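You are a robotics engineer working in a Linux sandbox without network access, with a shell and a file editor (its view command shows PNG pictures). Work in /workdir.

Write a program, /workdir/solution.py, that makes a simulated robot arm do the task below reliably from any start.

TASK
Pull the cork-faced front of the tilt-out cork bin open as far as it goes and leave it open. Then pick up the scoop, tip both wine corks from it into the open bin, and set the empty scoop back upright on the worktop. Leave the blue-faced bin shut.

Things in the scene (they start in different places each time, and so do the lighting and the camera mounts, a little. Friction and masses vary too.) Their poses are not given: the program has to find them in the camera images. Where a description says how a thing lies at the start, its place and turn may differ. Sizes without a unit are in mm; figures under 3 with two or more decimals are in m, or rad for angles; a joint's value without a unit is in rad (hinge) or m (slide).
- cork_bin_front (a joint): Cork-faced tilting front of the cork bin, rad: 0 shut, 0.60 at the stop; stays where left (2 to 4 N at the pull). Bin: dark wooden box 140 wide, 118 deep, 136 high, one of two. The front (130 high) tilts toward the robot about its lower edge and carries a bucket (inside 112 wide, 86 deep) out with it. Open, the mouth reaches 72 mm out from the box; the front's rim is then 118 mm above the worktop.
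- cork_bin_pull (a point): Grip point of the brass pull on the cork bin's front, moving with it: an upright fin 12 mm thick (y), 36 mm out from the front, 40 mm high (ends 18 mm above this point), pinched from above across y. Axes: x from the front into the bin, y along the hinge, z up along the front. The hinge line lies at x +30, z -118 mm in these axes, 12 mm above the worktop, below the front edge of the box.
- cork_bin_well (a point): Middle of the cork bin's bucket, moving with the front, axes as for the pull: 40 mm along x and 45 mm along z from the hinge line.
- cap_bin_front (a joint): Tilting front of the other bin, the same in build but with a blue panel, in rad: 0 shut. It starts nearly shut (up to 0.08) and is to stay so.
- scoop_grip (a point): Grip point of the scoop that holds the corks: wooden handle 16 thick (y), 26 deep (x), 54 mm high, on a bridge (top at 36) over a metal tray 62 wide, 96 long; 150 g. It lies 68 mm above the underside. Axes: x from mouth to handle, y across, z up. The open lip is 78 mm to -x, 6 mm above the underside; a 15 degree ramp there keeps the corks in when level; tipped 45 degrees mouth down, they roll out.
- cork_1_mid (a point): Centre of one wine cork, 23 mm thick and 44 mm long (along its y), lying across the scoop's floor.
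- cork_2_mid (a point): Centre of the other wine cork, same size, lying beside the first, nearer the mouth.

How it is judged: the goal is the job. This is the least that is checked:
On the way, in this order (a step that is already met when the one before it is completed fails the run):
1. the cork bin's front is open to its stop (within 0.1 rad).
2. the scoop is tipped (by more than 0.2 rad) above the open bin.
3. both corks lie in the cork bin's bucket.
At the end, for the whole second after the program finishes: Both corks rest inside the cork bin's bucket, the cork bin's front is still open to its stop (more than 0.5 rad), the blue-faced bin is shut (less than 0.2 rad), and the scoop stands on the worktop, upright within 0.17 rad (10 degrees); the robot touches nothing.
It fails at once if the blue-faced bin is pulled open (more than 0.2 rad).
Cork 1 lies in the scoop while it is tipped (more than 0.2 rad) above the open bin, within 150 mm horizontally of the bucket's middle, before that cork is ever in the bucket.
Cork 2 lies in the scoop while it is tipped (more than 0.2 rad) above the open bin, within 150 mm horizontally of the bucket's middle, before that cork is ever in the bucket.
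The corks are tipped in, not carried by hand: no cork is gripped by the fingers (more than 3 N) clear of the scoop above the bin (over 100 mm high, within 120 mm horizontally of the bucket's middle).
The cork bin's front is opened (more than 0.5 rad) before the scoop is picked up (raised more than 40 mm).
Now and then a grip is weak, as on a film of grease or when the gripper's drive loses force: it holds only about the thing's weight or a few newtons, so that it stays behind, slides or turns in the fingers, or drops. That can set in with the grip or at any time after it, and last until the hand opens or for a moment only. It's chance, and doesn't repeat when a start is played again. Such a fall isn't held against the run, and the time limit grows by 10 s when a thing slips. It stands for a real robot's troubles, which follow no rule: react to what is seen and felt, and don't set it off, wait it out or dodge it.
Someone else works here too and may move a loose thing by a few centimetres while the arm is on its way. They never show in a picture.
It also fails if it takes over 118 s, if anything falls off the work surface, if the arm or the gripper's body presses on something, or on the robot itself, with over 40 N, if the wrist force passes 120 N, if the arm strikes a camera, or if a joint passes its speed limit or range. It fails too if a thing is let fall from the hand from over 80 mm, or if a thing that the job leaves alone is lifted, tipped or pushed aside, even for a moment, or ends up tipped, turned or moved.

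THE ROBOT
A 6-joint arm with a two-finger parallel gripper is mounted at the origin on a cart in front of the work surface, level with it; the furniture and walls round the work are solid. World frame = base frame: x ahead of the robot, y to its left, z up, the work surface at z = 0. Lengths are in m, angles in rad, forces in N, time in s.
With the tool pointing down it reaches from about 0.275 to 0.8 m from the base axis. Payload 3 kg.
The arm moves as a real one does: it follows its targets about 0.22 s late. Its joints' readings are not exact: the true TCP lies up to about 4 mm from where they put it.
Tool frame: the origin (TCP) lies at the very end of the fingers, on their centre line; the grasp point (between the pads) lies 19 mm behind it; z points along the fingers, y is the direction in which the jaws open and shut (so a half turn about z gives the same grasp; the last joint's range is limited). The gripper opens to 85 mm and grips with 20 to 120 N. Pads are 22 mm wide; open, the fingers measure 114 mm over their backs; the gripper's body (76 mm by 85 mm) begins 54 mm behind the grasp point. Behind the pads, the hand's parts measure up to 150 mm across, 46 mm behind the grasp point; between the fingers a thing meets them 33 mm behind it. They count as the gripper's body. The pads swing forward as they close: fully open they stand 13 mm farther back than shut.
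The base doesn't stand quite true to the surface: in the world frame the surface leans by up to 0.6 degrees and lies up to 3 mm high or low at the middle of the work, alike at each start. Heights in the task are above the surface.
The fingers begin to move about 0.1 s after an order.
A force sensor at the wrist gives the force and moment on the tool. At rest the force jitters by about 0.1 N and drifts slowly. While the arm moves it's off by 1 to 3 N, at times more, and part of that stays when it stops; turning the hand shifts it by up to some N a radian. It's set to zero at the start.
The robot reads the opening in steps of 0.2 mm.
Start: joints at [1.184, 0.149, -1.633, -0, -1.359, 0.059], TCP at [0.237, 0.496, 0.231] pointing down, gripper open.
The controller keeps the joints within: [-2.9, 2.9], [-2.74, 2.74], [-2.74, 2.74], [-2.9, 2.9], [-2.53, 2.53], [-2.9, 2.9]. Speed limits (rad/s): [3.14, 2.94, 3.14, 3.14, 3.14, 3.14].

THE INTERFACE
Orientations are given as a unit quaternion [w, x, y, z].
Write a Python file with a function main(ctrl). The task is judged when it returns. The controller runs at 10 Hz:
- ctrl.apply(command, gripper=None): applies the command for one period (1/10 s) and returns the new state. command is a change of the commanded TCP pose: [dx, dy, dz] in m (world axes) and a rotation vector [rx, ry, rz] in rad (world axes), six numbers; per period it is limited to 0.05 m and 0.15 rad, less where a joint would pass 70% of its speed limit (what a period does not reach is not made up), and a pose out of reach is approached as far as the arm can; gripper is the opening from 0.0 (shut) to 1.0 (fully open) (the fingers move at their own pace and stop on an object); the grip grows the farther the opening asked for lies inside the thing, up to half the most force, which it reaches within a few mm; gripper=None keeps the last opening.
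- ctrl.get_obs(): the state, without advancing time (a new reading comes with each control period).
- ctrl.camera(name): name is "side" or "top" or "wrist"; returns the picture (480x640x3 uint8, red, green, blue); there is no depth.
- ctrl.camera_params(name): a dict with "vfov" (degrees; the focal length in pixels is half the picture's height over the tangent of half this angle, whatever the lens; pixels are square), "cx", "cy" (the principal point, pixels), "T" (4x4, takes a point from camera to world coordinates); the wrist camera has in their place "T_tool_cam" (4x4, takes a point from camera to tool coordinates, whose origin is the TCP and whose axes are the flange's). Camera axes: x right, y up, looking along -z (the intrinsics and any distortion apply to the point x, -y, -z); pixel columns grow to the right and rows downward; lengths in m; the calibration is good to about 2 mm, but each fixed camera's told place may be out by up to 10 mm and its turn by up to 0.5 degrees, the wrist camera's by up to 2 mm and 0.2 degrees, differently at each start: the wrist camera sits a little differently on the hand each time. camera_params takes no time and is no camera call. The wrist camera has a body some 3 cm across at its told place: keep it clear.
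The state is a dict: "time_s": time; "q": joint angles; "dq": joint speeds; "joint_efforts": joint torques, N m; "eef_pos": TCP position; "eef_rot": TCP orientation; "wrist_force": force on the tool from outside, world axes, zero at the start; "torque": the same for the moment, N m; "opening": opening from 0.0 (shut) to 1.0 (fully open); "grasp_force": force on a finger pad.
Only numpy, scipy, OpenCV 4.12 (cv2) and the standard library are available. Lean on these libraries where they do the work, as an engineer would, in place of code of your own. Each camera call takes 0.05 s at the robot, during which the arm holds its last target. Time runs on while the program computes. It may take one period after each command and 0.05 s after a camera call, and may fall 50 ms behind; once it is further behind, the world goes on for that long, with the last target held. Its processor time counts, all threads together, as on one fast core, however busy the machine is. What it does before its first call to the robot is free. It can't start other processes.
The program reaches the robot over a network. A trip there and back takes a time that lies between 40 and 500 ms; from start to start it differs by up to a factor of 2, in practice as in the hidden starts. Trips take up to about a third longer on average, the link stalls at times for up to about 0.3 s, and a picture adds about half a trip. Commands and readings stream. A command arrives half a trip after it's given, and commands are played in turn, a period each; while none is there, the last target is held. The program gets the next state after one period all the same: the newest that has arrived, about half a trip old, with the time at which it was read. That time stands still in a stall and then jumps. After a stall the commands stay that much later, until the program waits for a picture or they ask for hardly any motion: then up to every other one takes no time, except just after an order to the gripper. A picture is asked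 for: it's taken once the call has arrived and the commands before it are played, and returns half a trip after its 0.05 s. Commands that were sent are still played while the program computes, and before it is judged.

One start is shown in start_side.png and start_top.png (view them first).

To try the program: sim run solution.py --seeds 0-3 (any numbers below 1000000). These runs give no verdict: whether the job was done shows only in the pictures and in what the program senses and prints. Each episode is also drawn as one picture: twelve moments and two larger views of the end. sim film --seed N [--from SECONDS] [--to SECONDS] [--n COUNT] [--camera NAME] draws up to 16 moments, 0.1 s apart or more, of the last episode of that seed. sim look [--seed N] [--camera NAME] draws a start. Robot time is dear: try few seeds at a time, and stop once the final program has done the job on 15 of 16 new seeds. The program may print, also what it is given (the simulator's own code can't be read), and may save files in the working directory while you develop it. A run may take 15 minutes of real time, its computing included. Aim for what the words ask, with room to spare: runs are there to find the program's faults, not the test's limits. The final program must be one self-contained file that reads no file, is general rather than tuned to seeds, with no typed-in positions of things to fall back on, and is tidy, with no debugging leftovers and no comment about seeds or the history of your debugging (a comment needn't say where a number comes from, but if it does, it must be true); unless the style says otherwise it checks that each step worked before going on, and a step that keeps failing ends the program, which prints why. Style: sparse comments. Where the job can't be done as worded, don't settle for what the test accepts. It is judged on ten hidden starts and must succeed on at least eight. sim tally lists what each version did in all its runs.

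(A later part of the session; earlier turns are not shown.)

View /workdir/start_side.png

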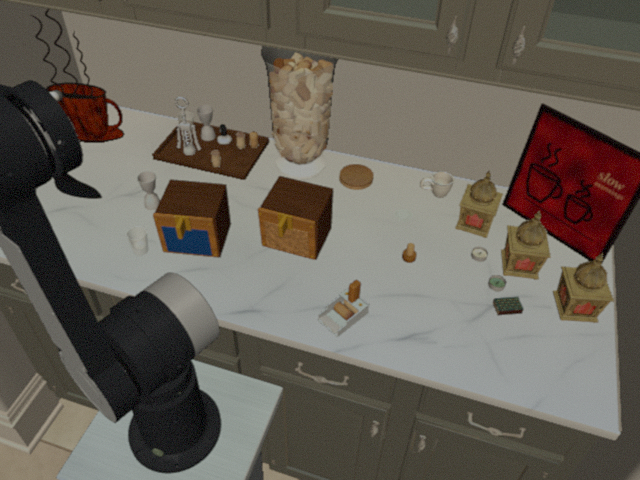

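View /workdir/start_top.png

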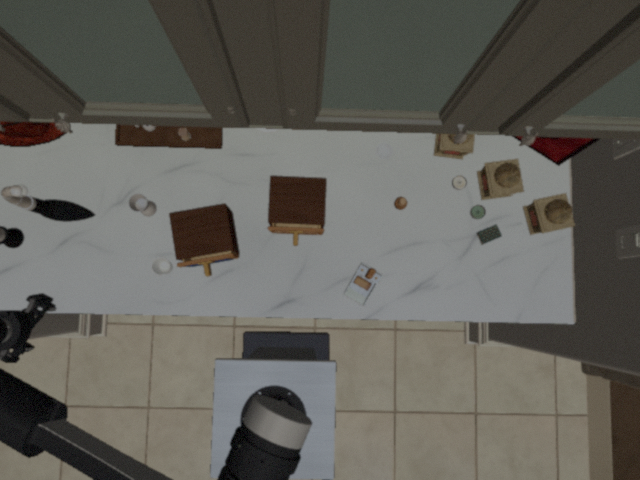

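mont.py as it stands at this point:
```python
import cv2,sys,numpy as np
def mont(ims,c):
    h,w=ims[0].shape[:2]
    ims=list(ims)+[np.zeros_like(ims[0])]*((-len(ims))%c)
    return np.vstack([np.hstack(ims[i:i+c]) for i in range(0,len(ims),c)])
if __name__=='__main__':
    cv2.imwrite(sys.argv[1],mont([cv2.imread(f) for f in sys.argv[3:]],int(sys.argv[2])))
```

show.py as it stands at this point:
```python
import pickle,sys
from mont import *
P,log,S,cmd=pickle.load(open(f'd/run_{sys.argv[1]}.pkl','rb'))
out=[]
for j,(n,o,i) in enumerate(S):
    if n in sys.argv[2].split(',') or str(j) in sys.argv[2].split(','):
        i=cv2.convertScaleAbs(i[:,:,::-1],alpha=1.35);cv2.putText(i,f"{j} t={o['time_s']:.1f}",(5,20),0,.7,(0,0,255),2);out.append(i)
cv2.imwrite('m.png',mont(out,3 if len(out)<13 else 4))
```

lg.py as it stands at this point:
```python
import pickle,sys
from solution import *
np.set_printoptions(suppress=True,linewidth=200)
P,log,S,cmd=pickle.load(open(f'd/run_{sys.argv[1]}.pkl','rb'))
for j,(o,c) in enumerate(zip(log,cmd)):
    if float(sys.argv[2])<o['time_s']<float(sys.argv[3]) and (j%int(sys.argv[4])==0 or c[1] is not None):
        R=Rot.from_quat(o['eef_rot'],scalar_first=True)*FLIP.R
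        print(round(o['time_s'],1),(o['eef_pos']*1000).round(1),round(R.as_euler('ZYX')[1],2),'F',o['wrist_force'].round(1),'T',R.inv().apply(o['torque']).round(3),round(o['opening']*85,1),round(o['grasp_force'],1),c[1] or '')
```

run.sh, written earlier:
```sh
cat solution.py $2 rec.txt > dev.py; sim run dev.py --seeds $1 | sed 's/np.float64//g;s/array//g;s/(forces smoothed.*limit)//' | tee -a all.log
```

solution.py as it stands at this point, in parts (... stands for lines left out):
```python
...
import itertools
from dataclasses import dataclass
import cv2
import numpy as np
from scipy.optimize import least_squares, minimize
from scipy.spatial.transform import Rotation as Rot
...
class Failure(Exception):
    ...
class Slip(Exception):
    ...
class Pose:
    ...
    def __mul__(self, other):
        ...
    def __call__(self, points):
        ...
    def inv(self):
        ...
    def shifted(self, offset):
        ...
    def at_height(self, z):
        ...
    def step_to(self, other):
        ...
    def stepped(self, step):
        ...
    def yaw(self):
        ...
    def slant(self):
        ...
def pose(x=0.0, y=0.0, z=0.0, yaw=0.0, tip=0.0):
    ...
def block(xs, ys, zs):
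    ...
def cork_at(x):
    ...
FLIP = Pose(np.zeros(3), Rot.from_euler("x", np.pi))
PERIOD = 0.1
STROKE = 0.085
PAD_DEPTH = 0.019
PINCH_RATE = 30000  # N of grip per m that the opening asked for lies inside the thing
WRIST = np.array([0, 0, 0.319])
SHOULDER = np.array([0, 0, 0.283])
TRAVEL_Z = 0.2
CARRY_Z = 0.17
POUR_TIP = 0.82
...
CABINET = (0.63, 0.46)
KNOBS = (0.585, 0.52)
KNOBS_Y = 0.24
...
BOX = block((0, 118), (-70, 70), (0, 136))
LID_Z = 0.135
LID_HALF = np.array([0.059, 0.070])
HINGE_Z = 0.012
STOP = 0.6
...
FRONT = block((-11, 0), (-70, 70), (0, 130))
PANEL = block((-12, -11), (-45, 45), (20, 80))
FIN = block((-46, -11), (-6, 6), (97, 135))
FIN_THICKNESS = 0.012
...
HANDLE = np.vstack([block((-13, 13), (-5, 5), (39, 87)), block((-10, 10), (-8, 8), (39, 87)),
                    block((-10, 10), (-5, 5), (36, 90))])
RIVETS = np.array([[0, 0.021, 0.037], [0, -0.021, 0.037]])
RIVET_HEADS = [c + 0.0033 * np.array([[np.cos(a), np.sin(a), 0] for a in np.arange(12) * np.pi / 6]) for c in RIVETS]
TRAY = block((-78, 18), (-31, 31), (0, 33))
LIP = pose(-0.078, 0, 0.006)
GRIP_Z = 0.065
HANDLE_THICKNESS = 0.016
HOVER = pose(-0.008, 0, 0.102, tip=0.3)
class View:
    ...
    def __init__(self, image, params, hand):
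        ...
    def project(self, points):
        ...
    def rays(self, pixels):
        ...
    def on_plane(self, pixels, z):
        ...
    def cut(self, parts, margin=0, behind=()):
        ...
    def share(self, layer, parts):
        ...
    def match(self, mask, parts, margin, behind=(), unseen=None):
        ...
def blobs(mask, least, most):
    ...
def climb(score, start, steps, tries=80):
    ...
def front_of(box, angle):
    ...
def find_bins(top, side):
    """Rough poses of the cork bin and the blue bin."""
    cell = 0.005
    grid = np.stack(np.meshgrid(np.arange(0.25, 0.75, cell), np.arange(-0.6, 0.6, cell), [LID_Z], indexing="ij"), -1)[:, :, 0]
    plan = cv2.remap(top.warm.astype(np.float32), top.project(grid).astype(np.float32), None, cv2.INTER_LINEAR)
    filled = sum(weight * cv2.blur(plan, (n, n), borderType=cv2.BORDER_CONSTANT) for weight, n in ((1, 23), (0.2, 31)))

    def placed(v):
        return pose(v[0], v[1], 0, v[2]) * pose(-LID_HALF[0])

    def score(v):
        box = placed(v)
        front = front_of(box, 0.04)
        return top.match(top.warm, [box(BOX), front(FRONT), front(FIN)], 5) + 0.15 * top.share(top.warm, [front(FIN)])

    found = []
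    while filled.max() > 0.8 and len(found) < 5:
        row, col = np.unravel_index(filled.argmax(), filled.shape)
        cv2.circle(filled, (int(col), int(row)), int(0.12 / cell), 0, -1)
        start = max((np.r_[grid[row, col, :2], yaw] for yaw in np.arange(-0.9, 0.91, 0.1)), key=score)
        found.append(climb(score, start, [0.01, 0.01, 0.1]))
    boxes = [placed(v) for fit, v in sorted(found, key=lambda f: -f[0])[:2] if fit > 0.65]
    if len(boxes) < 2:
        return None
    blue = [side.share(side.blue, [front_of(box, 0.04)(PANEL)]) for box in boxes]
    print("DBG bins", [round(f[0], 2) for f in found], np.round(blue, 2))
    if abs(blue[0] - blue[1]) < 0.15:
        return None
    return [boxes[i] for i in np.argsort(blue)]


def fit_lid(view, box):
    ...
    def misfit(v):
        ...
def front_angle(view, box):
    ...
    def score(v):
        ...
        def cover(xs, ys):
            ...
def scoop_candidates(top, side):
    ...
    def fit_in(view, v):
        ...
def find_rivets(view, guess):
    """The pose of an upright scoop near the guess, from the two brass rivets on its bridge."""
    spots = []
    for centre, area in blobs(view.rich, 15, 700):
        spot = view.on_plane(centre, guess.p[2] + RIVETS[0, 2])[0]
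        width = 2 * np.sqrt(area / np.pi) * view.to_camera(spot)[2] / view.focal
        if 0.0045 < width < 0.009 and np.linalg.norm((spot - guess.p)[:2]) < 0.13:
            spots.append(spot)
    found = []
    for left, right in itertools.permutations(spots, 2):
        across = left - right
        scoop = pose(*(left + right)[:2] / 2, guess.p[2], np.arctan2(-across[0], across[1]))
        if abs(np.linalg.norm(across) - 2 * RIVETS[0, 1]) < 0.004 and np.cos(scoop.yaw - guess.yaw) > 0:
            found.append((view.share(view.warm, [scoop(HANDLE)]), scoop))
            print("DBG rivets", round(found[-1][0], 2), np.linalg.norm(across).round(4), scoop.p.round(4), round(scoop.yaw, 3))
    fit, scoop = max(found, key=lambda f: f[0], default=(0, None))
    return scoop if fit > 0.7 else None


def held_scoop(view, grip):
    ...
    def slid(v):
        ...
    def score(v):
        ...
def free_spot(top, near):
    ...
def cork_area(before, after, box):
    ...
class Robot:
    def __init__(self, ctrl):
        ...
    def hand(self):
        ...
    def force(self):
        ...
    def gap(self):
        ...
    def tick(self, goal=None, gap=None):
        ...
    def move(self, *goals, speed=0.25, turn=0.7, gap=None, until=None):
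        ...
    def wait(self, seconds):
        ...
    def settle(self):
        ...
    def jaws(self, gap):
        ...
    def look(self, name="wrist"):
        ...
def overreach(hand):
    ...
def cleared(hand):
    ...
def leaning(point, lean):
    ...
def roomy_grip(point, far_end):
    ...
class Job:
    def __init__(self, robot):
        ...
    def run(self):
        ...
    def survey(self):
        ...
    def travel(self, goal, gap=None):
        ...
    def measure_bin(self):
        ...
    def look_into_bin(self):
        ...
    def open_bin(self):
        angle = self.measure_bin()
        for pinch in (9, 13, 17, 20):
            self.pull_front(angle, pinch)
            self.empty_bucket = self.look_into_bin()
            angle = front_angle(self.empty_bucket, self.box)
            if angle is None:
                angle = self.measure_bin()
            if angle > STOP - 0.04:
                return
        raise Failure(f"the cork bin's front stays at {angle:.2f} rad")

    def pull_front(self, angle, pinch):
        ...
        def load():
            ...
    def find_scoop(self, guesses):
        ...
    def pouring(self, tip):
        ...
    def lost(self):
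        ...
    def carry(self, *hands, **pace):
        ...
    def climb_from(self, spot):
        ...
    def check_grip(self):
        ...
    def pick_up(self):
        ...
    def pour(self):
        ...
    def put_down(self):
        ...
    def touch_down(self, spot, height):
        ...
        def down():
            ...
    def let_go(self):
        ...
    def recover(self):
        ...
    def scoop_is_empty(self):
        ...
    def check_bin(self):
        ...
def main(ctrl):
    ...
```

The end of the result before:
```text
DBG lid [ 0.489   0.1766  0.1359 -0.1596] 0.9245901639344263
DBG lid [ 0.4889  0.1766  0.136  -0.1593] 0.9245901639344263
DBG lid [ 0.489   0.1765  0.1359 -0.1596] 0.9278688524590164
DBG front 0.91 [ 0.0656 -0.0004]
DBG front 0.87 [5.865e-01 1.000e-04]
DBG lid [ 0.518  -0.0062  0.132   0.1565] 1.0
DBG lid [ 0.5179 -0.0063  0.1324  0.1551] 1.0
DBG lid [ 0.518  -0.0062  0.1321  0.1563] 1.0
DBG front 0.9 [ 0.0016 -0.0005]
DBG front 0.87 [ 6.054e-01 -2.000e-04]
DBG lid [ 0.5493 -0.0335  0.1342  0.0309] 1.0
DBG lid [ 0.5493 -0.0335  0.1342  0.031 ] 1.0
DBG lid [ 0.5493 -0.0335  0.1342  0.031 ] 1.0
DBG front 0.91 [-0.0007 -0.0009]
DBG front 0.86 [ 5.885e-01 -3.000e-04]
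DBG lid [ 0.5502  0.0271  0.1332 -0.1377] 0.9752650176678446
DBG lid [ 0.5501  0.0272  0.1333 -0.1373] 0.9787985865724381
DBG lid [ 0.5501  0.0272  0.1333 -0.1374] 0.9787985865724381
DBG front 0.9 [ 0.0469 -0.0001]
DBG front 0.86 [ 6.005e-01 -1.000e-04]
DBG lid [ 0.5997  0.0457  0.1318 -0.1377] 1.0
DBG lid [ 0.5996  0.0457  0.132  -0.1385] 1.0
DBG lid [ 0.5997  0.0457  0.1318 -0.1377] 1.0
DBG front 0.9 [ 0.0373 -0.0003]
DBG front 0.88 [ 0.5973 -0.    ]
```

```bash
cd /workdir; python3 - <<'E'
s=open('solution.py').read()
s=s.replace('''        scoop = pose(*(left + right)[:2] / 2, guess.p[2], np.arctan2(-across[0], across[1]))
''','''        middle = view.camera.p + ((left + right) / 2 - view.camera.p) * 2 * RIVETS[0, 1] / np.linalg.norm(across)
        scoop = pose(*middle, np.arctan2(-across[0], across[1])) * pose(z=-RIVETS[0, 2])
''').replace("angle > STOP - 0.04","angle > STOP - 0.045")
open('solution.py','w').write(s)
E
sh run.sh 1,3,6,8,12,15 | grep -v -e cands -e bins -e drawn
```

```text
seed 1: ran (45.15 s, 0.13 s of it while the program computed)
  peaks : {'wrist_N': 27.45, 'joint_speed': 0.31}
  printed:
    REC 3543075
    DBG lid [ 0.5182 -0.0061  0.1322  0.1566] 1.0
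    DBG front 0.91 [ 0.001  -0.0007]
    DBG pinch 0.0117 0.012 12.1 [-0.8  2.9 -2.2]
    DBG front 0.86 [ 0.6126 -0.    ]
    DBG rivets 0.87 0.0419 [ 0.4726 -0.2359 -0.0005] -0.202
    DBG rivets 0.95 0.042 [ 0.4729 -0.2358 -0.0005] -0.198
    DBG held 0.95 [-0.0001  0.0009 -0.0002 -0.0129]
    DBG spot ((0.0), (0.0), 0)
    DBG held 0.96 [ 0.      0.0009  0.0001 -0.0151]
    DBG touch 0.0467 -0.3
    DBG touch 0.0462 12.8
    DBG rivets 0.91 0.0419 [ 0.4731 -0.2348 -0.0011] -0.202
    DBG empty 0.0
    DBG front 0.87 [ 6.103e-01 -1.000e-04]
    DBG final 0.6102531623840325 1.97
    done
seed 3: ran (55.87 s, 0.2 s of it while the program computed)
  peaks : {'wrist_N': 26.37, 'joint_speed': 0.41}
  printed:
    REC 3590241
    DBG lid [ 0.5493 -0.0335  0.1344  0.0302] 1.0
    DBG front 0.89 [ 0.0009 -0.0004]
    DBG pinch 0.0117 0.012 10.5 [-0.5  2.1 -1.6]
    DBG front 0.86 [ 5.928e-01 -5.000e-04]
    DBG rivets 0.85 0.042 [ 0.4768 -0.3679  0.    ] 0.137
    DBG rivets 0.94 0.0418 [ 0.4771 -0.3677 -0.001 ] 0.136
    DBG held 0.96 [ 0.0001 -0.0003 -0.0002 -0.0169]
    DBG spot ((0.0), (0.0), 0)
    DBG held 0.96 [-0.0001 -0.0004 -0.0005 -0.0142]
    DBG touch 0.0477 -0.3
    DBG touch 0.0463 -0.1
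    DBG touch 0.0458 20.1
    DBG rivets 0.88 0.0419 [ 0.4773 -0.3679 -0.0006] 0.139
    DBG empty 0.0
    DBG front 0.86 [ 0.5821 -0.0006]
    DBG final 0.5820937442779541 2.11
    done
seed 6: ran (57.05 s, 0.12 s of it while the program computed)
  peaks : {'wrist_N': 28.18, 'joint_speed': 0.54}
  printed:
    REC 3379310
    DBG lid [ 0.5031  0.2177  0.1367 -0.0391] 1.0
    DBG front 0.91 [ 0.0068 -0.0006]
    DBG pinch 0.0117 0.0118 8.9 [-2.3  2.6  7.3]
    DBG front 0.86 [ 6.03e-01 -1.00e-04]
    DBG rivets 0.88 0.0419 [ 5.809e-01 -4.019e-01 -5.000e-04] 0.325
    DBG rivets 0.95 0.0419 [ 0.5809 -0.4016 -0.0013] 0.331
    DBG held 0.95 [ 0.0002 -0.0008 -0.0003 -0.0131]
    DBG spot ((0.0), (0.0), 0)
    DBG held 0.96 [ 0.0002 -0.001  -0.0002 -0.0124]
    DBG touch 0.0471 -0.2
    DBG touch 0.0456 5.6
    DBG rivets 0.92 0.0418 [ 0.5814 -0.4027 -0.0018] 0.326
    DBG empty 0.0
    DBG front 0.85 [ 5.938e-01 -2.000e-04]
    DBG final 0.5937890625 1.83
    done
seed 8: ran (53.64 s, 0.18 s of it while the program computed)
  peaks : {'wrist_N': 26.08, 'joint_speed': 0.56}
  printed:
    REC 3319390
    DBG lid [0.4684 0.2648 0.1364 0.0993] 1.0
    DBG front 0.9 [ 0.035  -0.0002]
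    DBG pinch 0.0117 0.012 12.2 [-6.4 -9.2 17.3]
    DBG front 0.87 [ 5.926e-01 -1.000e-04]
    DBG rivets 0.88 0.0419 [ 0.4157 -0.2812 -0.001 ] 0.33
    DBG rivets 0.94 0.0421 [ 0.4157 -0.2807 -0.0007] 0.333
    DBG held 0.95 [-0.0001  0.0003  0.0002 -0.0097]
    DBG spot ((0.0), (0.0), 0)
    DBG held 0.96 [-0.0004  0.0002 -0.0003 -0.0163]
    DBG touch 0.0463 -0.0
    DBG touch 0.046 21.8
    DBG rivets 0.89 0.0422 [ 4.159e-01 -2.810e-01 -2.000e-04] 0.33
    DBG empty 0.0
    DBG front 0.87 [ 5.929e-01 -1.000e-04]
    DBG final 0.5929298400878906 2.17
    done
seed 12: ran (49.05 s, 0.17 s of it while the program computed)
  peaks : {'wrist_N': 37.23, 'joint_speed': 0.3}
  printed:
    REC 3361875
    DBG lid [ 0.5575 -0.1704  0.1324 -0.1074] 0.9477351916376306
    DBG front 0.91 [ 0.0649 -0.0006]
    DBG pinch 0.0117 0.012 11.9 [ -3.2 -10.3   1.4]
    DBG front 0.87 [ 6.032e-01 -2.000e-04]
    DBG rivets 0.9 0.0419 [ 0.4938 -0.38   -0.0011] -0.288
    DBG rivets 0.95 0.0421 [ 0.494  -0.38   -0.0007] -0.288
    DBG held 0.95 [ 0.0003 -0.0003  0.     -0.0209]
    DBG spot ((0.0), (0.0), 0)
    DBG held 0.96 [ 0.0003 -0.0003 -0.0001 -0.0221]
    DBG touch 0.0462 -0.1
    DBG touch 0.0459 14.2
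    DBG rivets 0.9 0.0421 [ 0.4939 -0.3799 -0.0007] -0.288
    DBG empty 0.0
    DBG front 0.87 [ 6.125e-01 -3.000e-04]
    DBG final 0.6124584960937496 1.5
    done
seed 15: ran (49.7 s, 0.12 s of it while the program computed)
  peaks : {'wrist_N': 26.84, 'joint_speed': 0.32}
  printed:
    REC 3389501
    DBG lid [ 0.5829  0.061   0.1342 -0.151 ] 0.9285714285714286
    DBG front 0.91 [ 0.0735 -0.0005]
    DBG pinch 0.0117 0.012 12.4 [-6.9 -1.2 13.4]
    DBG front 0.87 [ 0.6036 -0.    ]
    DBG rivets 0.91 0.0419 [ 0.3834 -0.3894 -0.0004] -0.748
    DBG rivets 0.96 0.042 [ 3.836e-01 -3.894e-01 -1.000e-04] -0.752
    DBG held 0.95 [ 0.0003  0.0015 -0.0007 -0.0172]
    DBG spot ((0.0), (0.0), 0)
    DBG held 0.96 [ 0.0003  0.0015 -0.0008 -0.0149]
    DBG touch 0.0468 -0.2
    DBG touch 0.0466 17.6
    DBG rivets 0.92 0.042 [ 3.849e-01 -3.879e-01 -2.000e-04] -0.747
    DBG empty 0.0
    DBG front 0.86 [0.6036 0.    ]
    DBG final 0.6035939025878909 1.69
    done
6 run
```

```bash
cd /workdir; cat > ends.py <<'E'
import pickle,sys,re
from mont import *
L=re.findall(r'seed (\d+): .*\n.*\n.*\n\s+REC (\d+)',open('all.log').read())[-int(sys.argv[1]):]
out=[]
for s,k in L:
    S=[x for x in pickle.load(open(f'd/run_{k}.pkl','rb'))[2] if x[0]=='wrist']
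    i=cv2.convertScaleAbs(np.hstack([S[-1][2][110:360,190:460,::-1],S[-2][2][130:380,240:420,::-1]]),alpha=1.3);cv2.putText(i,s,(5,20),0,.7,(0,255,255),2);out.append(i)
cv2.imwrite('m.png',mont(out,4))
E
python3 ends.py 6
```

View /workdir/m.png

```bash
cd /workdir; sh run.sh 20-25 | grep -v -e cands -e bins -e drawn -e rivets -e touch -e lid -e spot
```

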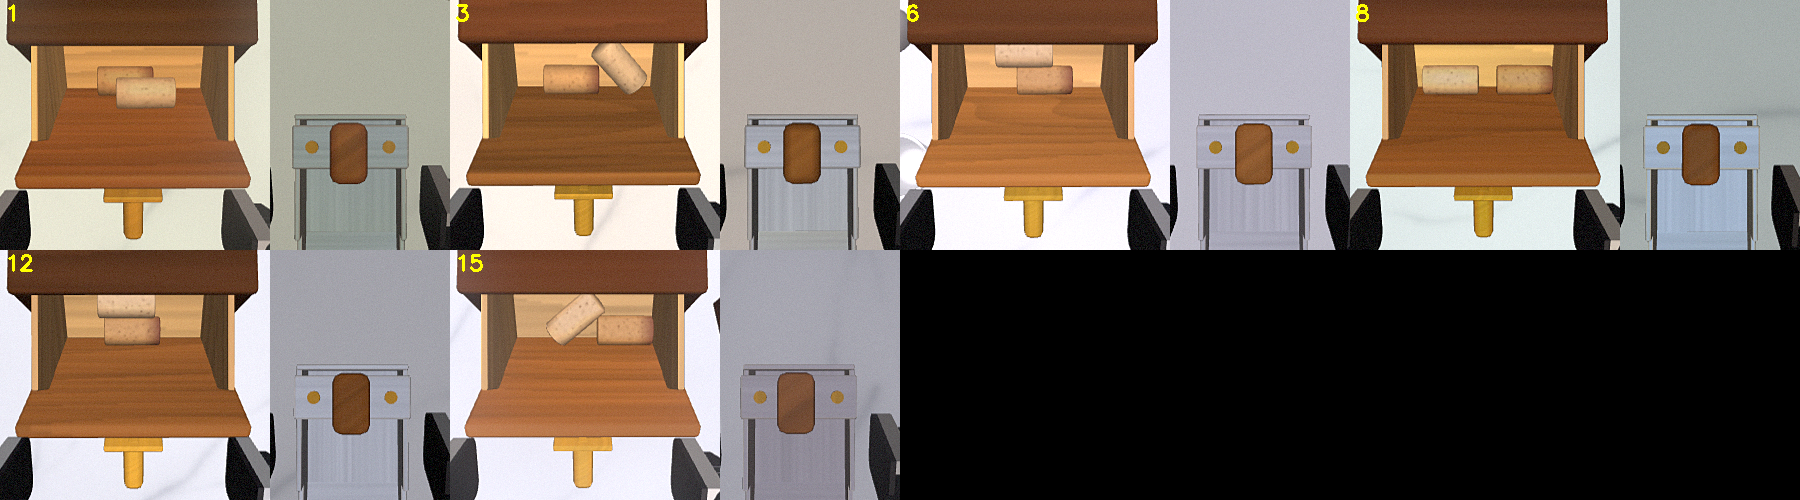

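```text
seed 20: ran (9.72 s, 0.08 s of it while the program computed)
  peaks : {'wrist_N': 0.75, 'joint_speed': 0.23}
  printed:
    REC 3632847
    stopped: cannot make out the cork bin from close by
seed 21: ran (53.03 s, 0.17 s of it while the program computed)
  peaks : {'wrist_N': 26.8, 'joint_speed': 0.5}
  printed:
    REC 3566825
    DBG front 0.91 [0.0501 0.0003]
    DBG pinch 0.0117 0.0118 8.9 [-0.2 -2.6  6.7]
    DBG front 0.85 [ 6.029e-01 -1.000e-04]
    DBG held 0.95 [ 0.     -0.0004 -0.0002 -0.0008]
    DBG held 0.96 [ 0.0002 -0.0005  0.0001 -0.0002]
    DBG empty 0.0
    DBG front 0.85 [0.603 0.   ]
    DBG final 0.603045129776001 1.66
    done
seed 22: ran (47.58 s, 0.12 s of it while the program computed)
  peaks : {'wrist_N': 25.91, 'joint_speed': 0.31}
  printed:
    REC 3566877
    DBG front 0.91 [ 0.0411 -0.0006]
    DBG pinch 0.0117 0.012 10.8 [-0.2 -0.9  2.2]
    DBG front 0.87 [0.603 0.   ]
    DBG held 0.95 [-0.0001 -0.0006  0.0004 -0.0166]
    DBG held 0.96 [-0.0001 -0.0006  0.0004 -0.0167]
    DBG empty 0.0
    DBG front 0.87 [ 6.012e-01 -1.000e-04]
    DBG final 0.601197509765625 2.11
    done
seed 23: ran (52.63 s, 0.12 s of it while the program computed)
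  peaks : {'wrist_N': 35.1, 'joint_speed': 0.37}
  printed:
    REC 3406211
    DBG front 0.9 [ 0.0396 -0.0004]
    DBG pinch 0.0117 0.012 10.0 [-3.5 -2.8  4.4]
    DBG front 0.86 [ 0.613  -0.0007]
    DBG held 0.95 [ 0.0005 -0.0004  0.0005 -0.0178]
    DBG held 0.96 [ 0.0004 -0.0006  0.0003 -0.0176]
    DBG empty 0.0
    DBG front 0.86 [ 6.13e-01 -5.00e-04]
    DBG final 0.6129673004150389 1.85
    done
seed 24: ran (49.29 s, 0.18 s of it while the program computed)
  peaks : {'wrist_N': 31.43, 'joint_speed': 0.59}
  printed:
    REC 3543750
    DBG front 0.89 [ 0.0617 -0.0005]
    DBG pinch 0.0117 0.012 12.3 [-0.8  2.5 -2.2]
    DBG front 0.87 [0.6024 0.    ]
    DBG held 0.93 [-0.0006  0.0012 -0.0006 -0.0071]
    DBG held 0.95 [-0.0006  0.0013 -0.0006 -0.0076]
    DBG empty 0.0
    DBG front 0.87 [ 0.6022 -0.    ]
    DBG final 0.6021958923339844 1.75
    done
seed 25: ran (64.15 s, 0.12 s of it while the program computed)
  peaks : {'wrist_N': 31.24, 'joint_speed': 0.29}
  printed:
    REC 3382780
    DBG front 0.9 [ 0.0145 -0.0002]
    DBG pinch 0.0117 0.012 11.4 [-5.4 -8.2 11.8]
    DBG front 0.87 [ 0.6028 -0.    ]
    DBG held 0.83 [ 0.001   0.0002 -0.0129 -0.0353]
    the grip is weak: taking the scoop again
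    DBG held 0.95 [-0.0001  0.0009 -0.0001 -0.0045]
    DBG held 0.96 [-0.0001  0.0009 -0.0002 -0.009 ]
    DBG empty 0.0
    DBG front 0.87 [ 0.6025 -0.    ]
    DBG final 0.6025131225585936 2.18
    done
6 run
```

```bash
cd /workdir; grep -A8 "REC 3632847" all.log; python3 show.py 3632847 top,side,wrist; python3 lg.py 3382780 27 40 2 | awk '$(NF)>0 || $(NF-1)<20' | head -60
```

View /workdir/m.png

```text
    REC 3632847
    DBG bins [(1.01), (0.86)] [0.94 0.  ]
    DBG cands [((1.31), ([ 0.471, -0.293]), (-0.35)), ((0.92), ([ 0.56 , -0.328]), (2.3))]
    DBG lid [ 0.5755 -0.0772  0.1695 -1.5573] 0.6854460093896714
    DBG lid [ 0.5641 -0.1003  0.1053 -1.5561] 0.5355648535564853
    DBG lid [ 0.5703 -0.0722  0.1692 -1.5556] 0.6666666666666666
    stopped: cannot make out the cork bin from close by
seed 21: ran (53.03 s, 0.17 s of it while the program computed)
  peaks : {'wrist_N': 26.8, 'joint_speed': 0.5}
27.8 [ 482.5 -439.4   64.1] -0.0 F [-0.2  0.2 -0.9] T [0.024 0.031 0.007] 15.7 11.8 
28.0 [ 482.4 -439.4   64.1] -0.0 F [-0.1  0.2 -0.8] T [0.034 0.023 0.   ] 15.7 11.8 
28.2 [ 482.5 -439.4   64.1] -0.0 F [-0.2  0.2 -1.1] T [ 0.03   0.029 -0.018] 15.7 11.8 
28.4 [ 483.4 -440.2   66.5] -0.01 F [-0.6  0.6 -0.5] T [ 0.03   0.03  -0.011] 15.7 11.8 
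28.6 [ 484.3 -440.9   66.9] -0.02 F [ 1.9 -0.1 11.7] T [ 0.507  0.236 -0.137] 14.5 63.5 
28.8 [ 484.8 -440.3   66.9] -0.04 F [ 0.1 -2.7 15.5] T [-0.177  0.702  0.099] 14.5 64.1 
29.0 [ 485.  -440.2   66.9] -0.04 F [ 0.5 -3.2 12.5] T [-0.264  0.281  0.049] 14.5 63.6 0.6470588235294117
29.2 [ 485.1 -440.1   66.8] -0.04 F [ 0.1 -3.7 15.1] T [-0.415  0.335  0.078] 14.5 64.1 
29.4 [ 485.1 -440.1   66.8] -0.04 F [ 0.3 -3.6 15. ] T [-0.391  0.275  0.081] 14.5 64.1 
30.8 [ 479.2 -437.3   62.2] -0.07 F [-0.   0.3 -0.9] T [-0.014  0.03   0.003] 55.0 0.0 0.6470588235294117
35.3 [ 483.2 -438.2   44.2] -0.0 F [-0.1  0.2  0.3] T [ 0.056 -0.005 -0.021] 15.2 58.4 
35.5 [ 483.2 -438.2   44.2] -0.0 F [-0.3  0.   0.3] T [0.053 0.002 0.012] 15.2 58.4 
35.7 [ 483.2 -438.2   44.2] -0.0 F [-0.1  0.1  0.4] T [0.074 0.003 0.   ] 15.2 58.4 
35.9 [ 483.2 -438.2   44.2] -0.0 F [-0.2  0.1  0.4] T [ 0.059  0.015 -0.011] 15.2 58.4 
36.0 [ 483.  -438.1   44.2] -0.0 F [ 0.3 -0.4 -0.2] T [-0.011 -0.089 -0.006] 15.2 58.3 
36.3 [ 481.3 -436.7   46.7] 0.01 F [-0.5  0.1 -1.9] T [ 0.01  -0.012 -0.001] 15.2 58.4 
36.5 [ 482.6 -437.8   57.7] 0.0 F [-0.3 -0.3 -1.3] T [-0.024 -0.021 -0.012] 15.2 58.4 
36.7 [ 482.9 -438.    62.5] -0.0 F [-0.4 -0.1 -1.4] T [-0.011 -0.017  0.012] 15.2 58.4 
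37.6 [ 483.  -438.1   64. ] -0.0 F [-0.1  0.2 -1.3] T [-0.008 -0.009 -0.011] 15.2 58.4 
37.8 [ 483.  -438.1   64. ] -0.0 F [ 0.   0.2 -1.3] T [ 0.002 -0.014 -0.015] 15.2 58.4 
38.0 [ 483.  -438.1   64.1] -0.0 F [ 0.1  0.2 -1.5] T [-0.003 -0.017  0.002] 15.2 58.4 
38.2 [ 482.5 -437.7   70.9] 0.0 F [-0.5 -0.  -2.4] T [-0.008 -0.043 -0.012] 15.2 58.4 
38.4 [ 479.5 -436.4   88.8] 0.01 F [-0.3 -0.2 -1. ] T [ 0.006 -0.016 -0.002] 15.2 58.4 
38.6 [ 473.  -435.2  109.2] 0.02 F [-0.4 -0.5 -2.1] T [ 0.008 -0.041  0.002] 15.2 58.4 
38.8 [ 458.2 -436.4  151.1] 0.04 F [-0.4 -0.3 -1.3] T [-0.003 -0.069 -0.012] 15.2 58.4 
39.0 [ 442.2 -434.8  197.4] 0.07 F [ 0.5  0.7 -1.3] T [ 0.031 -0.143 -0.003] 15.2 58.4 
39.2 [ 440.6 -411.9  216.6] 0.07 F [-0.9 -1.  -1.9] T [-0.036 -0.08  -0.011] 15.2 58.4 
39.4 [ 446.2 -367.6  218.6] 0.08 F [ 0.6  0.3 -1.1] T [ 0.004 -0.097  0.003] 15.2 58.4 
39.6 [ 453.4 -324.7  219.6] 0.08 F [ 0.9  0.2 -1.8] T [-0.    -0.097  0.006] 15.2 58.4 
39.8 [ 463.5 -274.4  219.9] 0.08 F [-2.5 -1.1 -2.1] T [ 0.013 -0.099 -0.003] 15.2 58.4
```

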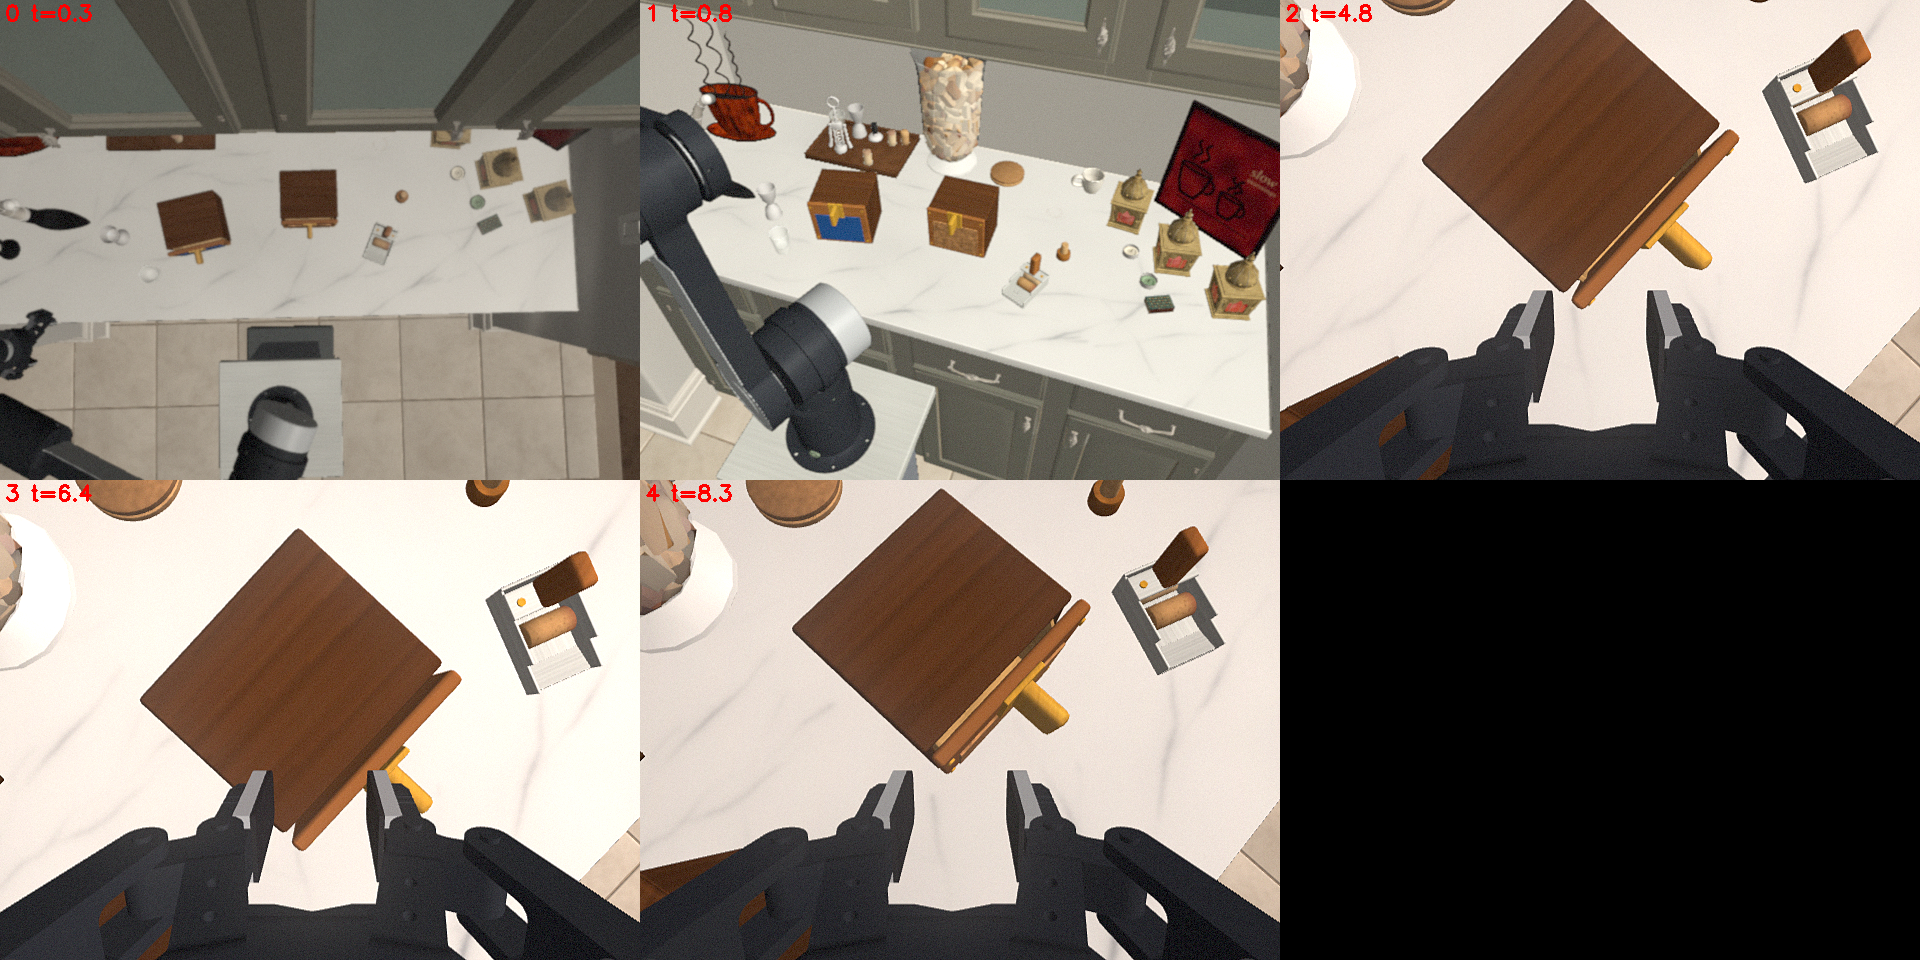

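```bash
cd /workdir; python3 - <<'E'
s=open('solution.py').read()
s=s.replace(" + 0.15 * top.share(top.warm, [front(FIN)])","").replace("top.match(top.warm, [box(BOX)","top.match(coloured, [box(BOX)")
s=s.replace("    cell = 0.005\n","    cell, coloured = 0.005, top.warm | top.blue\n")
s=s.replace('''        start = max((np.r_[grid[row, col, :2], yaw] for yaw in np.arange(-0.9, 0.91, 0.1)), key=score)
        found.append(climb(score, start, [0.01, 0.01, 0.1]))
''','''        fits = [climb(score, np.r_[grid[row, col, :2], yaw], [0.01, 0.01, 0.1]) for yaw in (-0.5, -0.17, 0.17, 0.5)]
        found.append(max(fits, key=lambda f: f[0] - (abs(f[1][2]) > 0.9)))
''')
open('solution.py','w').write(s)
E
python3 lg.py 3382780 25 31 1; python3 show.py 3382780 5,6,7,8; cp d/run_3382780.pkl d/slip25.pkl
```

View /workdir/m.png

```text
25.1 [ 482.4 -439.4   44.1] -0.0 F [0.  0.2 0.2] T [-0.013  0.007 -0.003] 55.0 0.0 
25.2 [ 482.5 -439.4   44.1] -0.0 F [0.  0.2 0.1] T [-0.01   0.003 -0.01 ] 46.6 0.0 
25.3 [ 482.5 -439.4   44.1] -0.0 F [-0.   0.4  0.1] T [-0.005 -0.005 -0.011] 30.7 0.0 
25.4 [ 482.5 -439.4   44.1] -0.0 F [0.4 1.5 3. ] T [ 0.491 -0.023  0.126] 15.7 11.0 
25.5 [ 482.6 -439.5   44.3] -0.0 F [ 0.   0.3 -0.2] T [ 0.078 -0.001  0.005] 15.2 58.3 
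25.6 [ 482.6 -439.6   44.3] -0.0 F [-0.2  0.1 -0.2] T [ 0.053 -0.006 -0.015] 15.2 58.4 
25.7 [ 482.6 -439.5   44.3] -0.0 F [-0.2  0.1 -0.2] T [ 0.046 -0.003 -0.019] 15.2 58.4 
25.8 [ 482.6 -439.5   44.3] -0.0 F [-0.   0.2 -0.1] T [ 0.056  0.005 -0.009] 15.2 58.4 
25.9 [ 482.6 -439.5   44.3] -0.0 F [-0.1  0.2 -0.3] T [ 0.017  0.012 -0.011] 15.2 58.4 
26.0 [ 482.6 -439.6   44.3] -0.0 F [-0.1  0.  -0.1] T [ 0.043  0.016 -0.008] 15.2 58.4 
26.1 [ 482.6 -439.5   44.3] -0.0 F [-0.1  0.1 -0.1] T [0.034 0.013 0.005] 15.2 58.4 
26.2 [ 482.6 -439.5   44.3] -0.0 F [-0.2  0.2 -0.1] T [ 0.043 -0.008 -0.016] 15.2 58.4 
26.3 [ 482.1 -439.1   44.3] 0.0 F [ 0.   0.2 -1. ] T [-0.006 -0.013 -0.001] 15.7 17.9 
26.4 [ 481.2 -438.3   44.7] 0.0 F [-0.4  0.1 -0.8] T [-0.001 -0.017 -0.009] 15.7 12.2 
26.5 [ 480.9 -438.1   46.8] 0.01 F [-0.3  0.6 -2.6] T [-0.003 -0.003 -0.007] 15.7 12.1 
26.6 [ 481.4 -438.5   52.5] 0.0 F [ 0.1  0.9 -1.4] T [ 0.055  0.015 -0.008] 15.7 11.7 
26.7 [ 482.2 -439.2   58.8] 0.0 F [-0.6  0.6 -1. ] T [ 0.055  0.012 -0.006] 15.7 9.3 
26.8 [ 482.5 -439.4   62. ] -0.0 F [-0.3  0.5 -0.3] T [0.066 0.008 0.   ] 15.7 8.3 
26.9 [ 482.5 -439.4   63.2] -0.0 F [ 0.   0.1 -0.7] T [ 0.022 -0.023 -0.012] 15.7 11.8 
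27.7 [ 482.4 -439.4   64.1] -0.0 F [-0.2  0.3 -1. ] T [ 0.032  0.022 -0.009] 15.7 11.8 
27.8 [ 482.5 -439.4   64.1] -0.0 F [-0.2  0.2 -0.9] T [0.024 0.031 0.007] 15.7 11.8 
27.9 [ 482.5 -439.4   64.1] -0.0 F [-0.1  0.3 -0.9] T [0.024 0.027 0.006] 15.7 11.8 
28.0 [ 482.4 -439.4   64.1] -0.0 F [-0.1  0.2 -0.8] T [0.034 0.023 0.   ] 15.7 11.8 
28.1 [ 482.5 -439.4   64.1] -0.0 F [-0.1  0.3 -0.9] T [ 0.026  0.018 -0.001] 15.7 11.8 
28.2 [ 482.5 -439.4   64.1] -0.0 F [-0.2  0.2 -1.1] T [ 0.03   0.029 -0.018] 15.7 11.8 
28.3 [ 482.6 -439.5   64.6] -0.0 F [-0.4  0.4 -0.9] T [0.056 0.012 0.   ] 15.7 11.8 
28.4 [ 483.4 -440.2   66.5] -0.01 F [-0.6  0.6 -0.5] T [ 0.03   0.03  -0.011] 15.7 11.8 
28.5 [ 484.3 -441.    66.8] -0.02 F [-0.1 -1.4 12.7] T [ 0.115  0.351 -0.069] 14.5 63.7 
28.6 [ 484.3 -440.9   66.9] -0.02 F [ 1.9 -0.1 11.7] T [ 0.507  0.236 -0.137] 14.5 63.5 
28.7 [ 484.6 -440.5   66.9] -0.03 F [ 1.9 -2.1 12.7] T [0.026 0.191 0.019] 14.5 63.7 
28.8 [ 484.8 -440.3   66.9] -0.04 F [ 0.1 -2.7 15.5] T [-0.177  0.702  0.099] 14.5 64.1 
28.9 [ 485.  -440.2   66.9] -0.04 F [-0.3 -2.6 14.7] T [-0.281  0.639  0.148] 14.5 64.0 
29.0 [ 485.  -440.2   66.9] -0.04 F [ 0.5 -3.2 12.5] T [-0.264  0.281  0.049] 14.5 63.6 0.6470588235294117
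29.1 [ 485.1 -440.2   66.8] -0.04 F [-0.7 -3.2 15.2] T [-0.444  0.478  0.08 ] 14.5 64.2 
29.2 [ 485.1 -440.1   66.8] -0.04 F [ 0.1 -3.7 15.1] T [-0.415  0.335  0.078] 14.5 64.1 
29.3 [ 485.1 -440.1   66.8] -0.04 F [ 0.3 -3.7 15. ] T [-0.432  0.295  0.07 ] 14.5 64.1 
29.4 [ 485.1 -440.1   66.8] -0.04 F [ 0.3 -3.6 15. ] T [-0.391  0.275  0.081] 14.5 64.1 
29.5 [ 485.  -439.8   66.3] -0.04 F [ 0.1  0.5 -0.6] T [ 0.035  0.041 -0.009] 18.2 0.0 
29.6 [ 484.2 -437.9   64.5] -0.04 F [-0.4  0.1  0.6] T [ 0.002  0.036 -0.004] 36.5 0.0 
29.7 [ 483.5 -437.6   63.7] -0.04 F [ 0.  -0.   0.1] T [-0.003  0.021  0.001] 54.3 0.0 
29.8 [ 482.8 -438.1   63.4] -0.04 F [-0.  -0.2  0.6] T [-0.005  0.032 -0.008] 55.0 0.0 
29.9 [ 481.9 -438.8   63.2] -0.04 F [0.  0.1 0.2] T [-0.013  0.022 -0.001] 55.0 0.0 
30.0 [ 481.5 -439.1   63.1] -0.04 F [-0.2  0.2  0.1] T [0.002 0.028 0.003] 55.0 0.0 
30.1 [ 481.3 -439.2   63. ] -0.04 F [-0.2 -0.1  0.2] T [-0.008  0.02   0.004] 55.0 0.0 
30.2 [ 481.3 -439.3   62.9] -0.04 F [-0.1  0.2  0.3] T [ 0.002  0.019 -0.006] 55.0 0.0 
30.3 [ 481.2 -439.2   62.6] -0.04 F [-0.1 -0.   0.3] T [-0.002  0.023 -0.003] 55.0 0.0 
30.4 [ 480.9 -439.    61.6] -0.04 F [-0.4  0.3  0.5] T [0.007 0.017 0.002] 55.0 0.0 
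30.5 [ 480.8 -438.9   61.3] -0.04 F [ 0.1 -0.   0.4] T [-0.011  0.009  0.001] 55.0 0.0 
30.6 [ 480.5 -438.6   60. ] -0.04 F [-0.1  0.4  1.2] T [0.001 0.008 0.001] 55.0 0.0 
30.7 [ 479.3 -437.4   57.5] -0.04 F [ 0.3  0.7 -0.5] T [ 0.002  0.029 -0.004] 55.0 0.0 
30.8 [ 479.2 -437.3   62.2] -0.07 F [-0.   0.3 -0.9] T [-0.014  0.03   0.003] 55.0 0.0 0.6470588235294117
30.9 [ 479.6 -437.6   69.9] -0.12 F [-0.6 -0.9 -1. ] T [-0.012  0.059 -0.005] 55.0 0.0
```

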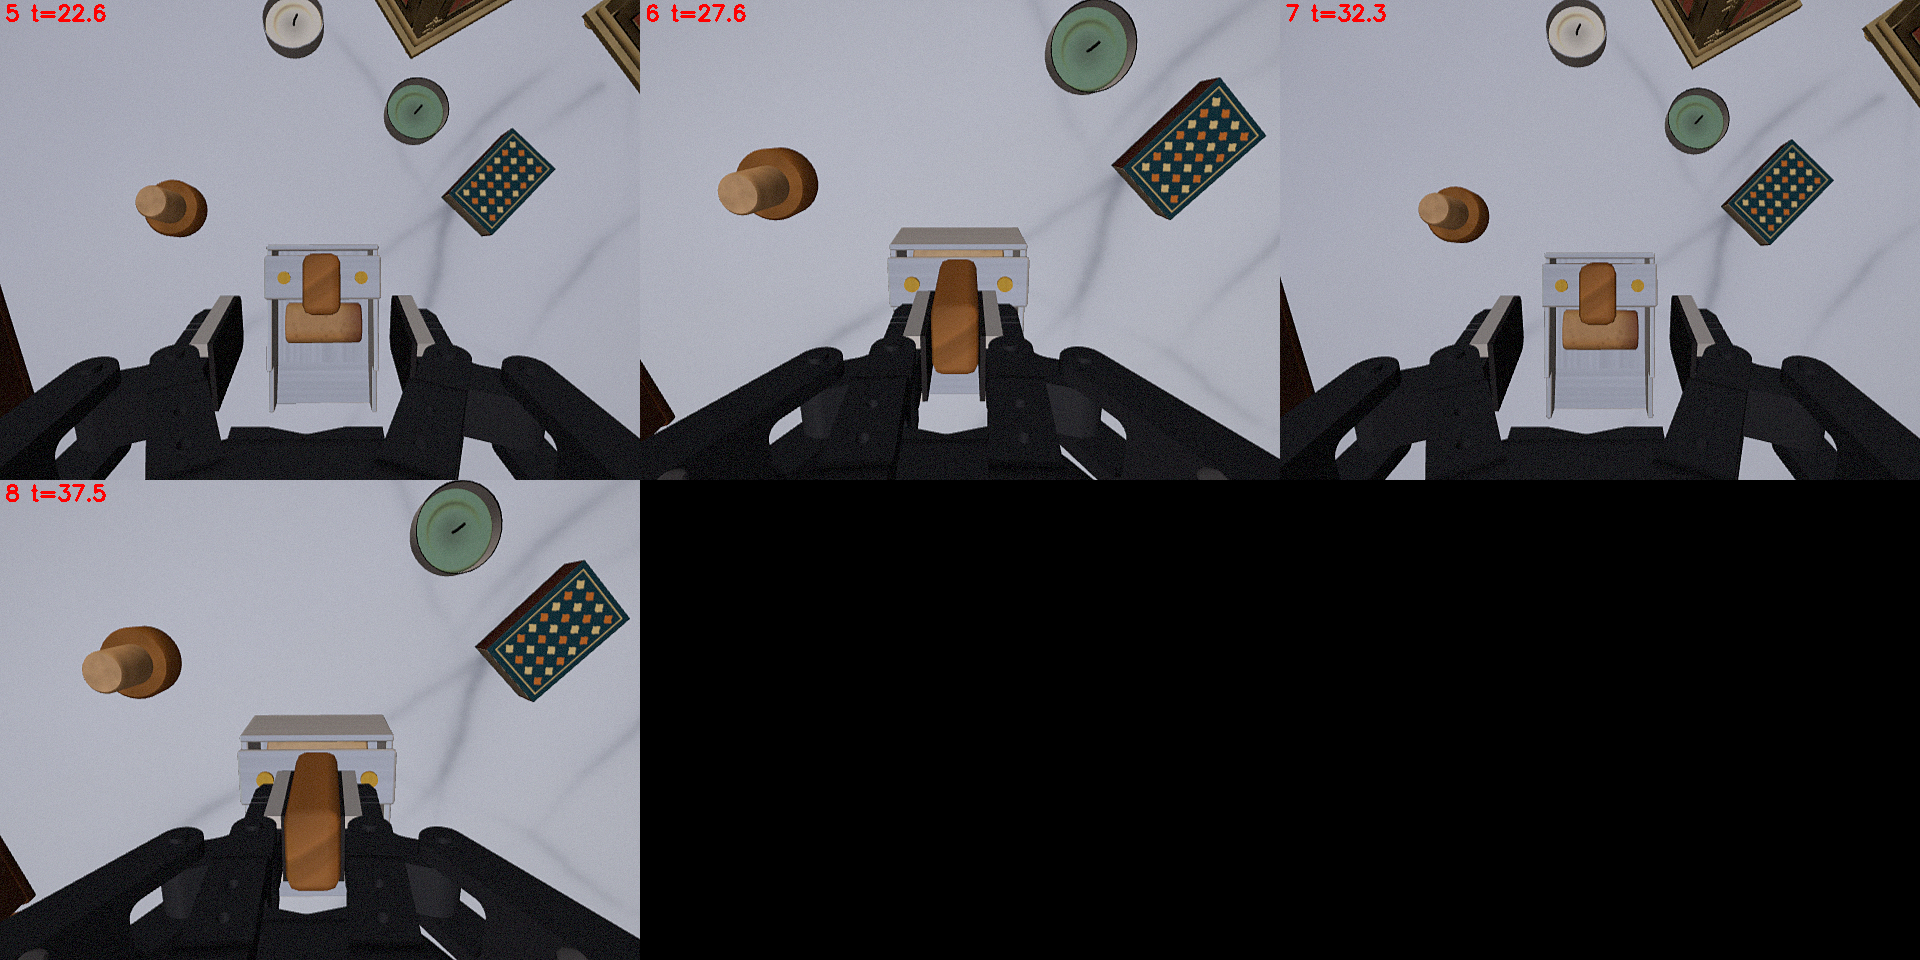

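```bash
cd /workdir; cat > inj.sh <<'E'
# usage: inj.sh seed ticks-after-pour-starts [gap] [ticks-open]
cat > inj.txt <<X


_pour, _tick = Job.pour, Robot.tick
_n = [None]
def pour(self):
    if _n[0] is None: _n[0] = 0
    return _pour(self)
def tick(self, goal=None, gap=None):
    if _n[0] is not None:
        _n[0] += 1
        if _n[0] == $2: gap = ${3:-0.0165}; print('INJECT', self.state['time_s'], self.target.p.round(3), round(self.target.slant, 2))
        if _n[0] == $2 + ${4:-5}: gap = 0
    _tick(self, goal, gap)
Job.pour, Robot.tick = pour, tick
X
sh run.sh $1 inj.txt | grep -v -e bins -e touch -e lid -e spot -e pinch -e front
E
sh inj.sh 20 7; sh inj.sh 21 14; sh inj.sh 22 30; sh inj.sh 23 42; sh inj.sh 24 55; sh inj.sh 2 84
```

```text
seed 20: ran (58.81 s, 0.24 s of it while the program computed)
  peaks : {'wrist_N': 31.54, 'joint_speed': 0.29}
  printed:
    REC 3632847
    DBG cands [((1.31), ([ 0.471, -0.293]), (-0.35)), ((0.92), ([ 0.56 , -0.328]), (2.3))]
    DBG rivets 0.89 0.0418 [ 0.4744 -0.2795 -0.0017] -0.393
    DBG rivets 0.95 0.0422 [ 4.747e-01 -2.790e-01 -4.000e-04] -0.393
    DBG held 0.96 [ 0.0003 -0.0004 -0.0006 -0.0106]
    INJECT 25.15 [ 0.477 -0.28   0.174] 0.06
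    the scoop fell from the fingers: taking the scoop again
    DBG rivets 0.92 0.0418 [ 0.473  -0.281  -0.0013] -0.418
    DBG rivets 0.95 0.0421 [ 0.4733 -0.2805 -0.0009] -0.418
    DBG held 0.96 [ 0.0002 -0.0004  0.     -0.0189]
    DBG held 0.96 [ 0.0002 -0.0005 -0.0001 -0.0114]
    DBG rivets 0.91 0.0422 [ 0.4747 -0.2798 -0.0007] -0.393
    DBG empty 0.0
    DBG final 0.6114266967773436 1.69
    done
seed 20 drawn, picture: /workdir/pics/film_36_20.png
1 run
seed 21: ran (38.25 s, 0.2 s of it while the program computed)
  peaks : {'wrist_N': 24.83, 'joint_speed': 0.5}
  printed:
    REC 3566825
    DBG cands [((1.44), ([ 0.478, -0.302]), (0.05)), ((0.93), ([ 0.614, -0.347]), (2.42))]
    DBG rivets 0.92 0.0419 [ 0.4697 -0.3048 -0.0009] 0.067
    DBG rivets 0.95 0.042 [ 0.4697 -0.3044 -0.0011] 0.068
    DBG held 0.95 [ 0.0002 -0.0004  0.0001 -0.0037]
    INJECT 28.7583 [ 0.477 -0.174  0.216] 0.08
    the scoop fell from the fingers: taking the scoop again
    stopped: cannot find the scoop standing upright
seed 21 drawn, picture: /workdir/pics/film_37_21.png
1 run
seed 22: ran (48.63 s, 0.17 s of it while the program computed)
  peaks : {'wrist_N': 31.0, 'joint_speed': 0.31}
  printed:
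    REC 3566877
    DBG cands [((1.32), ([ 0.383, -0.442]), (-0.62)), ((0.88), ([ 0.569, -0.29 ]), (2.38))]
    DBG rivets 0.91 0.0416 [ 0.3893 -0.435  -0.0032] -0.574
    DBG rivets 0.96 0.042 [ 0.3893 -0.4347 -0.0031] -0.573
    DBG held 0.95 [-0.0002 -0.0006  0.0003 -0.0152]
    INJECT 27.8583 [ 0.539 -0.045  0.199] 0.03
    DBG held 0.91 [-4.900e-03 -2.000e-04 -2.840e-02 -2.003e-01]
    DBG rivets 0.92 0.0421 [ 0.3895 -0.4357 -0.0025] -0.574
    DBG empty 0.0
    DBG final 0.6014886474609373 1.94
    done
seed 22 drawn, picture: /workdir/pics/film_38_22.png
1 run
seed 23: ran (45.58 s, 0.11 s of it while the program computed)
  peaks : {'wrist_N': 34.53, 'joint_speed': 0.37}
  printed:
    REC 3406211
    DBG cands [((1.33), ([ 0.489, -0.38 ]), (-0.21)), ((0.93), ([ 0.561, -0.295]), (2.34))]
    DBG rivets 0.89 0.0419 [ 0.4915 -0.3694 -0.0009] -0.15
    DBG rivets 0.95 0.042 [ 0.492  -0.3691 -0.0007] -0.149
    DBG held 0.95 [ 0.0006 -0.0004  0.0007 -0.0217]
    INJECT 29.55 [0.508 0.24  0.208] 0.12
    the scoop fell from the fingers: taking the scoop again
    DBG unsettled [-0.0024  0.0007 -0.0049 -0.0029  0.0084  0.0027]
    DBG unsettled [ 0.0022 -0.0009  0.0043  0.003  -0.0072 -0.0027]
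    stopped: cannot find the scoop standing upright
seed 23 drawn, picture: /workdir/pics/film_39_23.png
1 run
seed 24: ran (43.53 s, 0.12 s of it while the program computed)
  peaks : {'wrist_N': 28.18, 'joint_speed': 0.58}
  printed:
    REC 3543750
    DBG cands [((1.25), ([ 0.364, -0.223]), (0.43)), ((0.81), ([ 0.549, -0.338]), (2.23))]
    DBG rivets 0.88 0.042 [ 3.738e-01 -2.299e-01 -2.000e-04] 0.219
    DBG rivets 0.94 0.042 [ 0.3743 -0.2303 -0.0004] 0.219
    DBG held 0.93 [-0.0005  0.0013 -0.0006 -0.0148]
    INJECT 34.6083 [ 0.491 -0.061  0.226] 0.8
    the scoop fell from the fingers: taking the scoop again
    stopped: cannot find the scoop standing upright
seed 24 drawn, picture: /workdir/pics/film_40_24.png
1 run
seed 2: ran (47.37 s, 0.13 s of it while the program computed)
  peaks : {'wrist_N': 28.26, 'joint_speed': 0.39}
  printed:
    REC 3442727
    DBG cands [((1.37), ([ 0.461, -0.351]), (-0.05)), ((0.94), ([ 0.586, -0.376]), (2.16))]
    DBG rivets 0.89 0.0417 [ 0.4533 -0.3505 -0.0026] -0.141
    DBG rivets 0.96 0.042 [ 0.4534 -0.35   -0.0026] -0.145
    DBG held 0.95 [-0.0002 -0.0007  0.0009 -0.0201]
    INJECT 37.3667 [ 0.519 -0.031  0.216] 0.08
    the scoop fell from the fingers: taking the scoop again
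    stopped: cannot find the scoop standing upright
seed 2 drawn, picture: /workdir/pics/film_41_2.png
1 run
```

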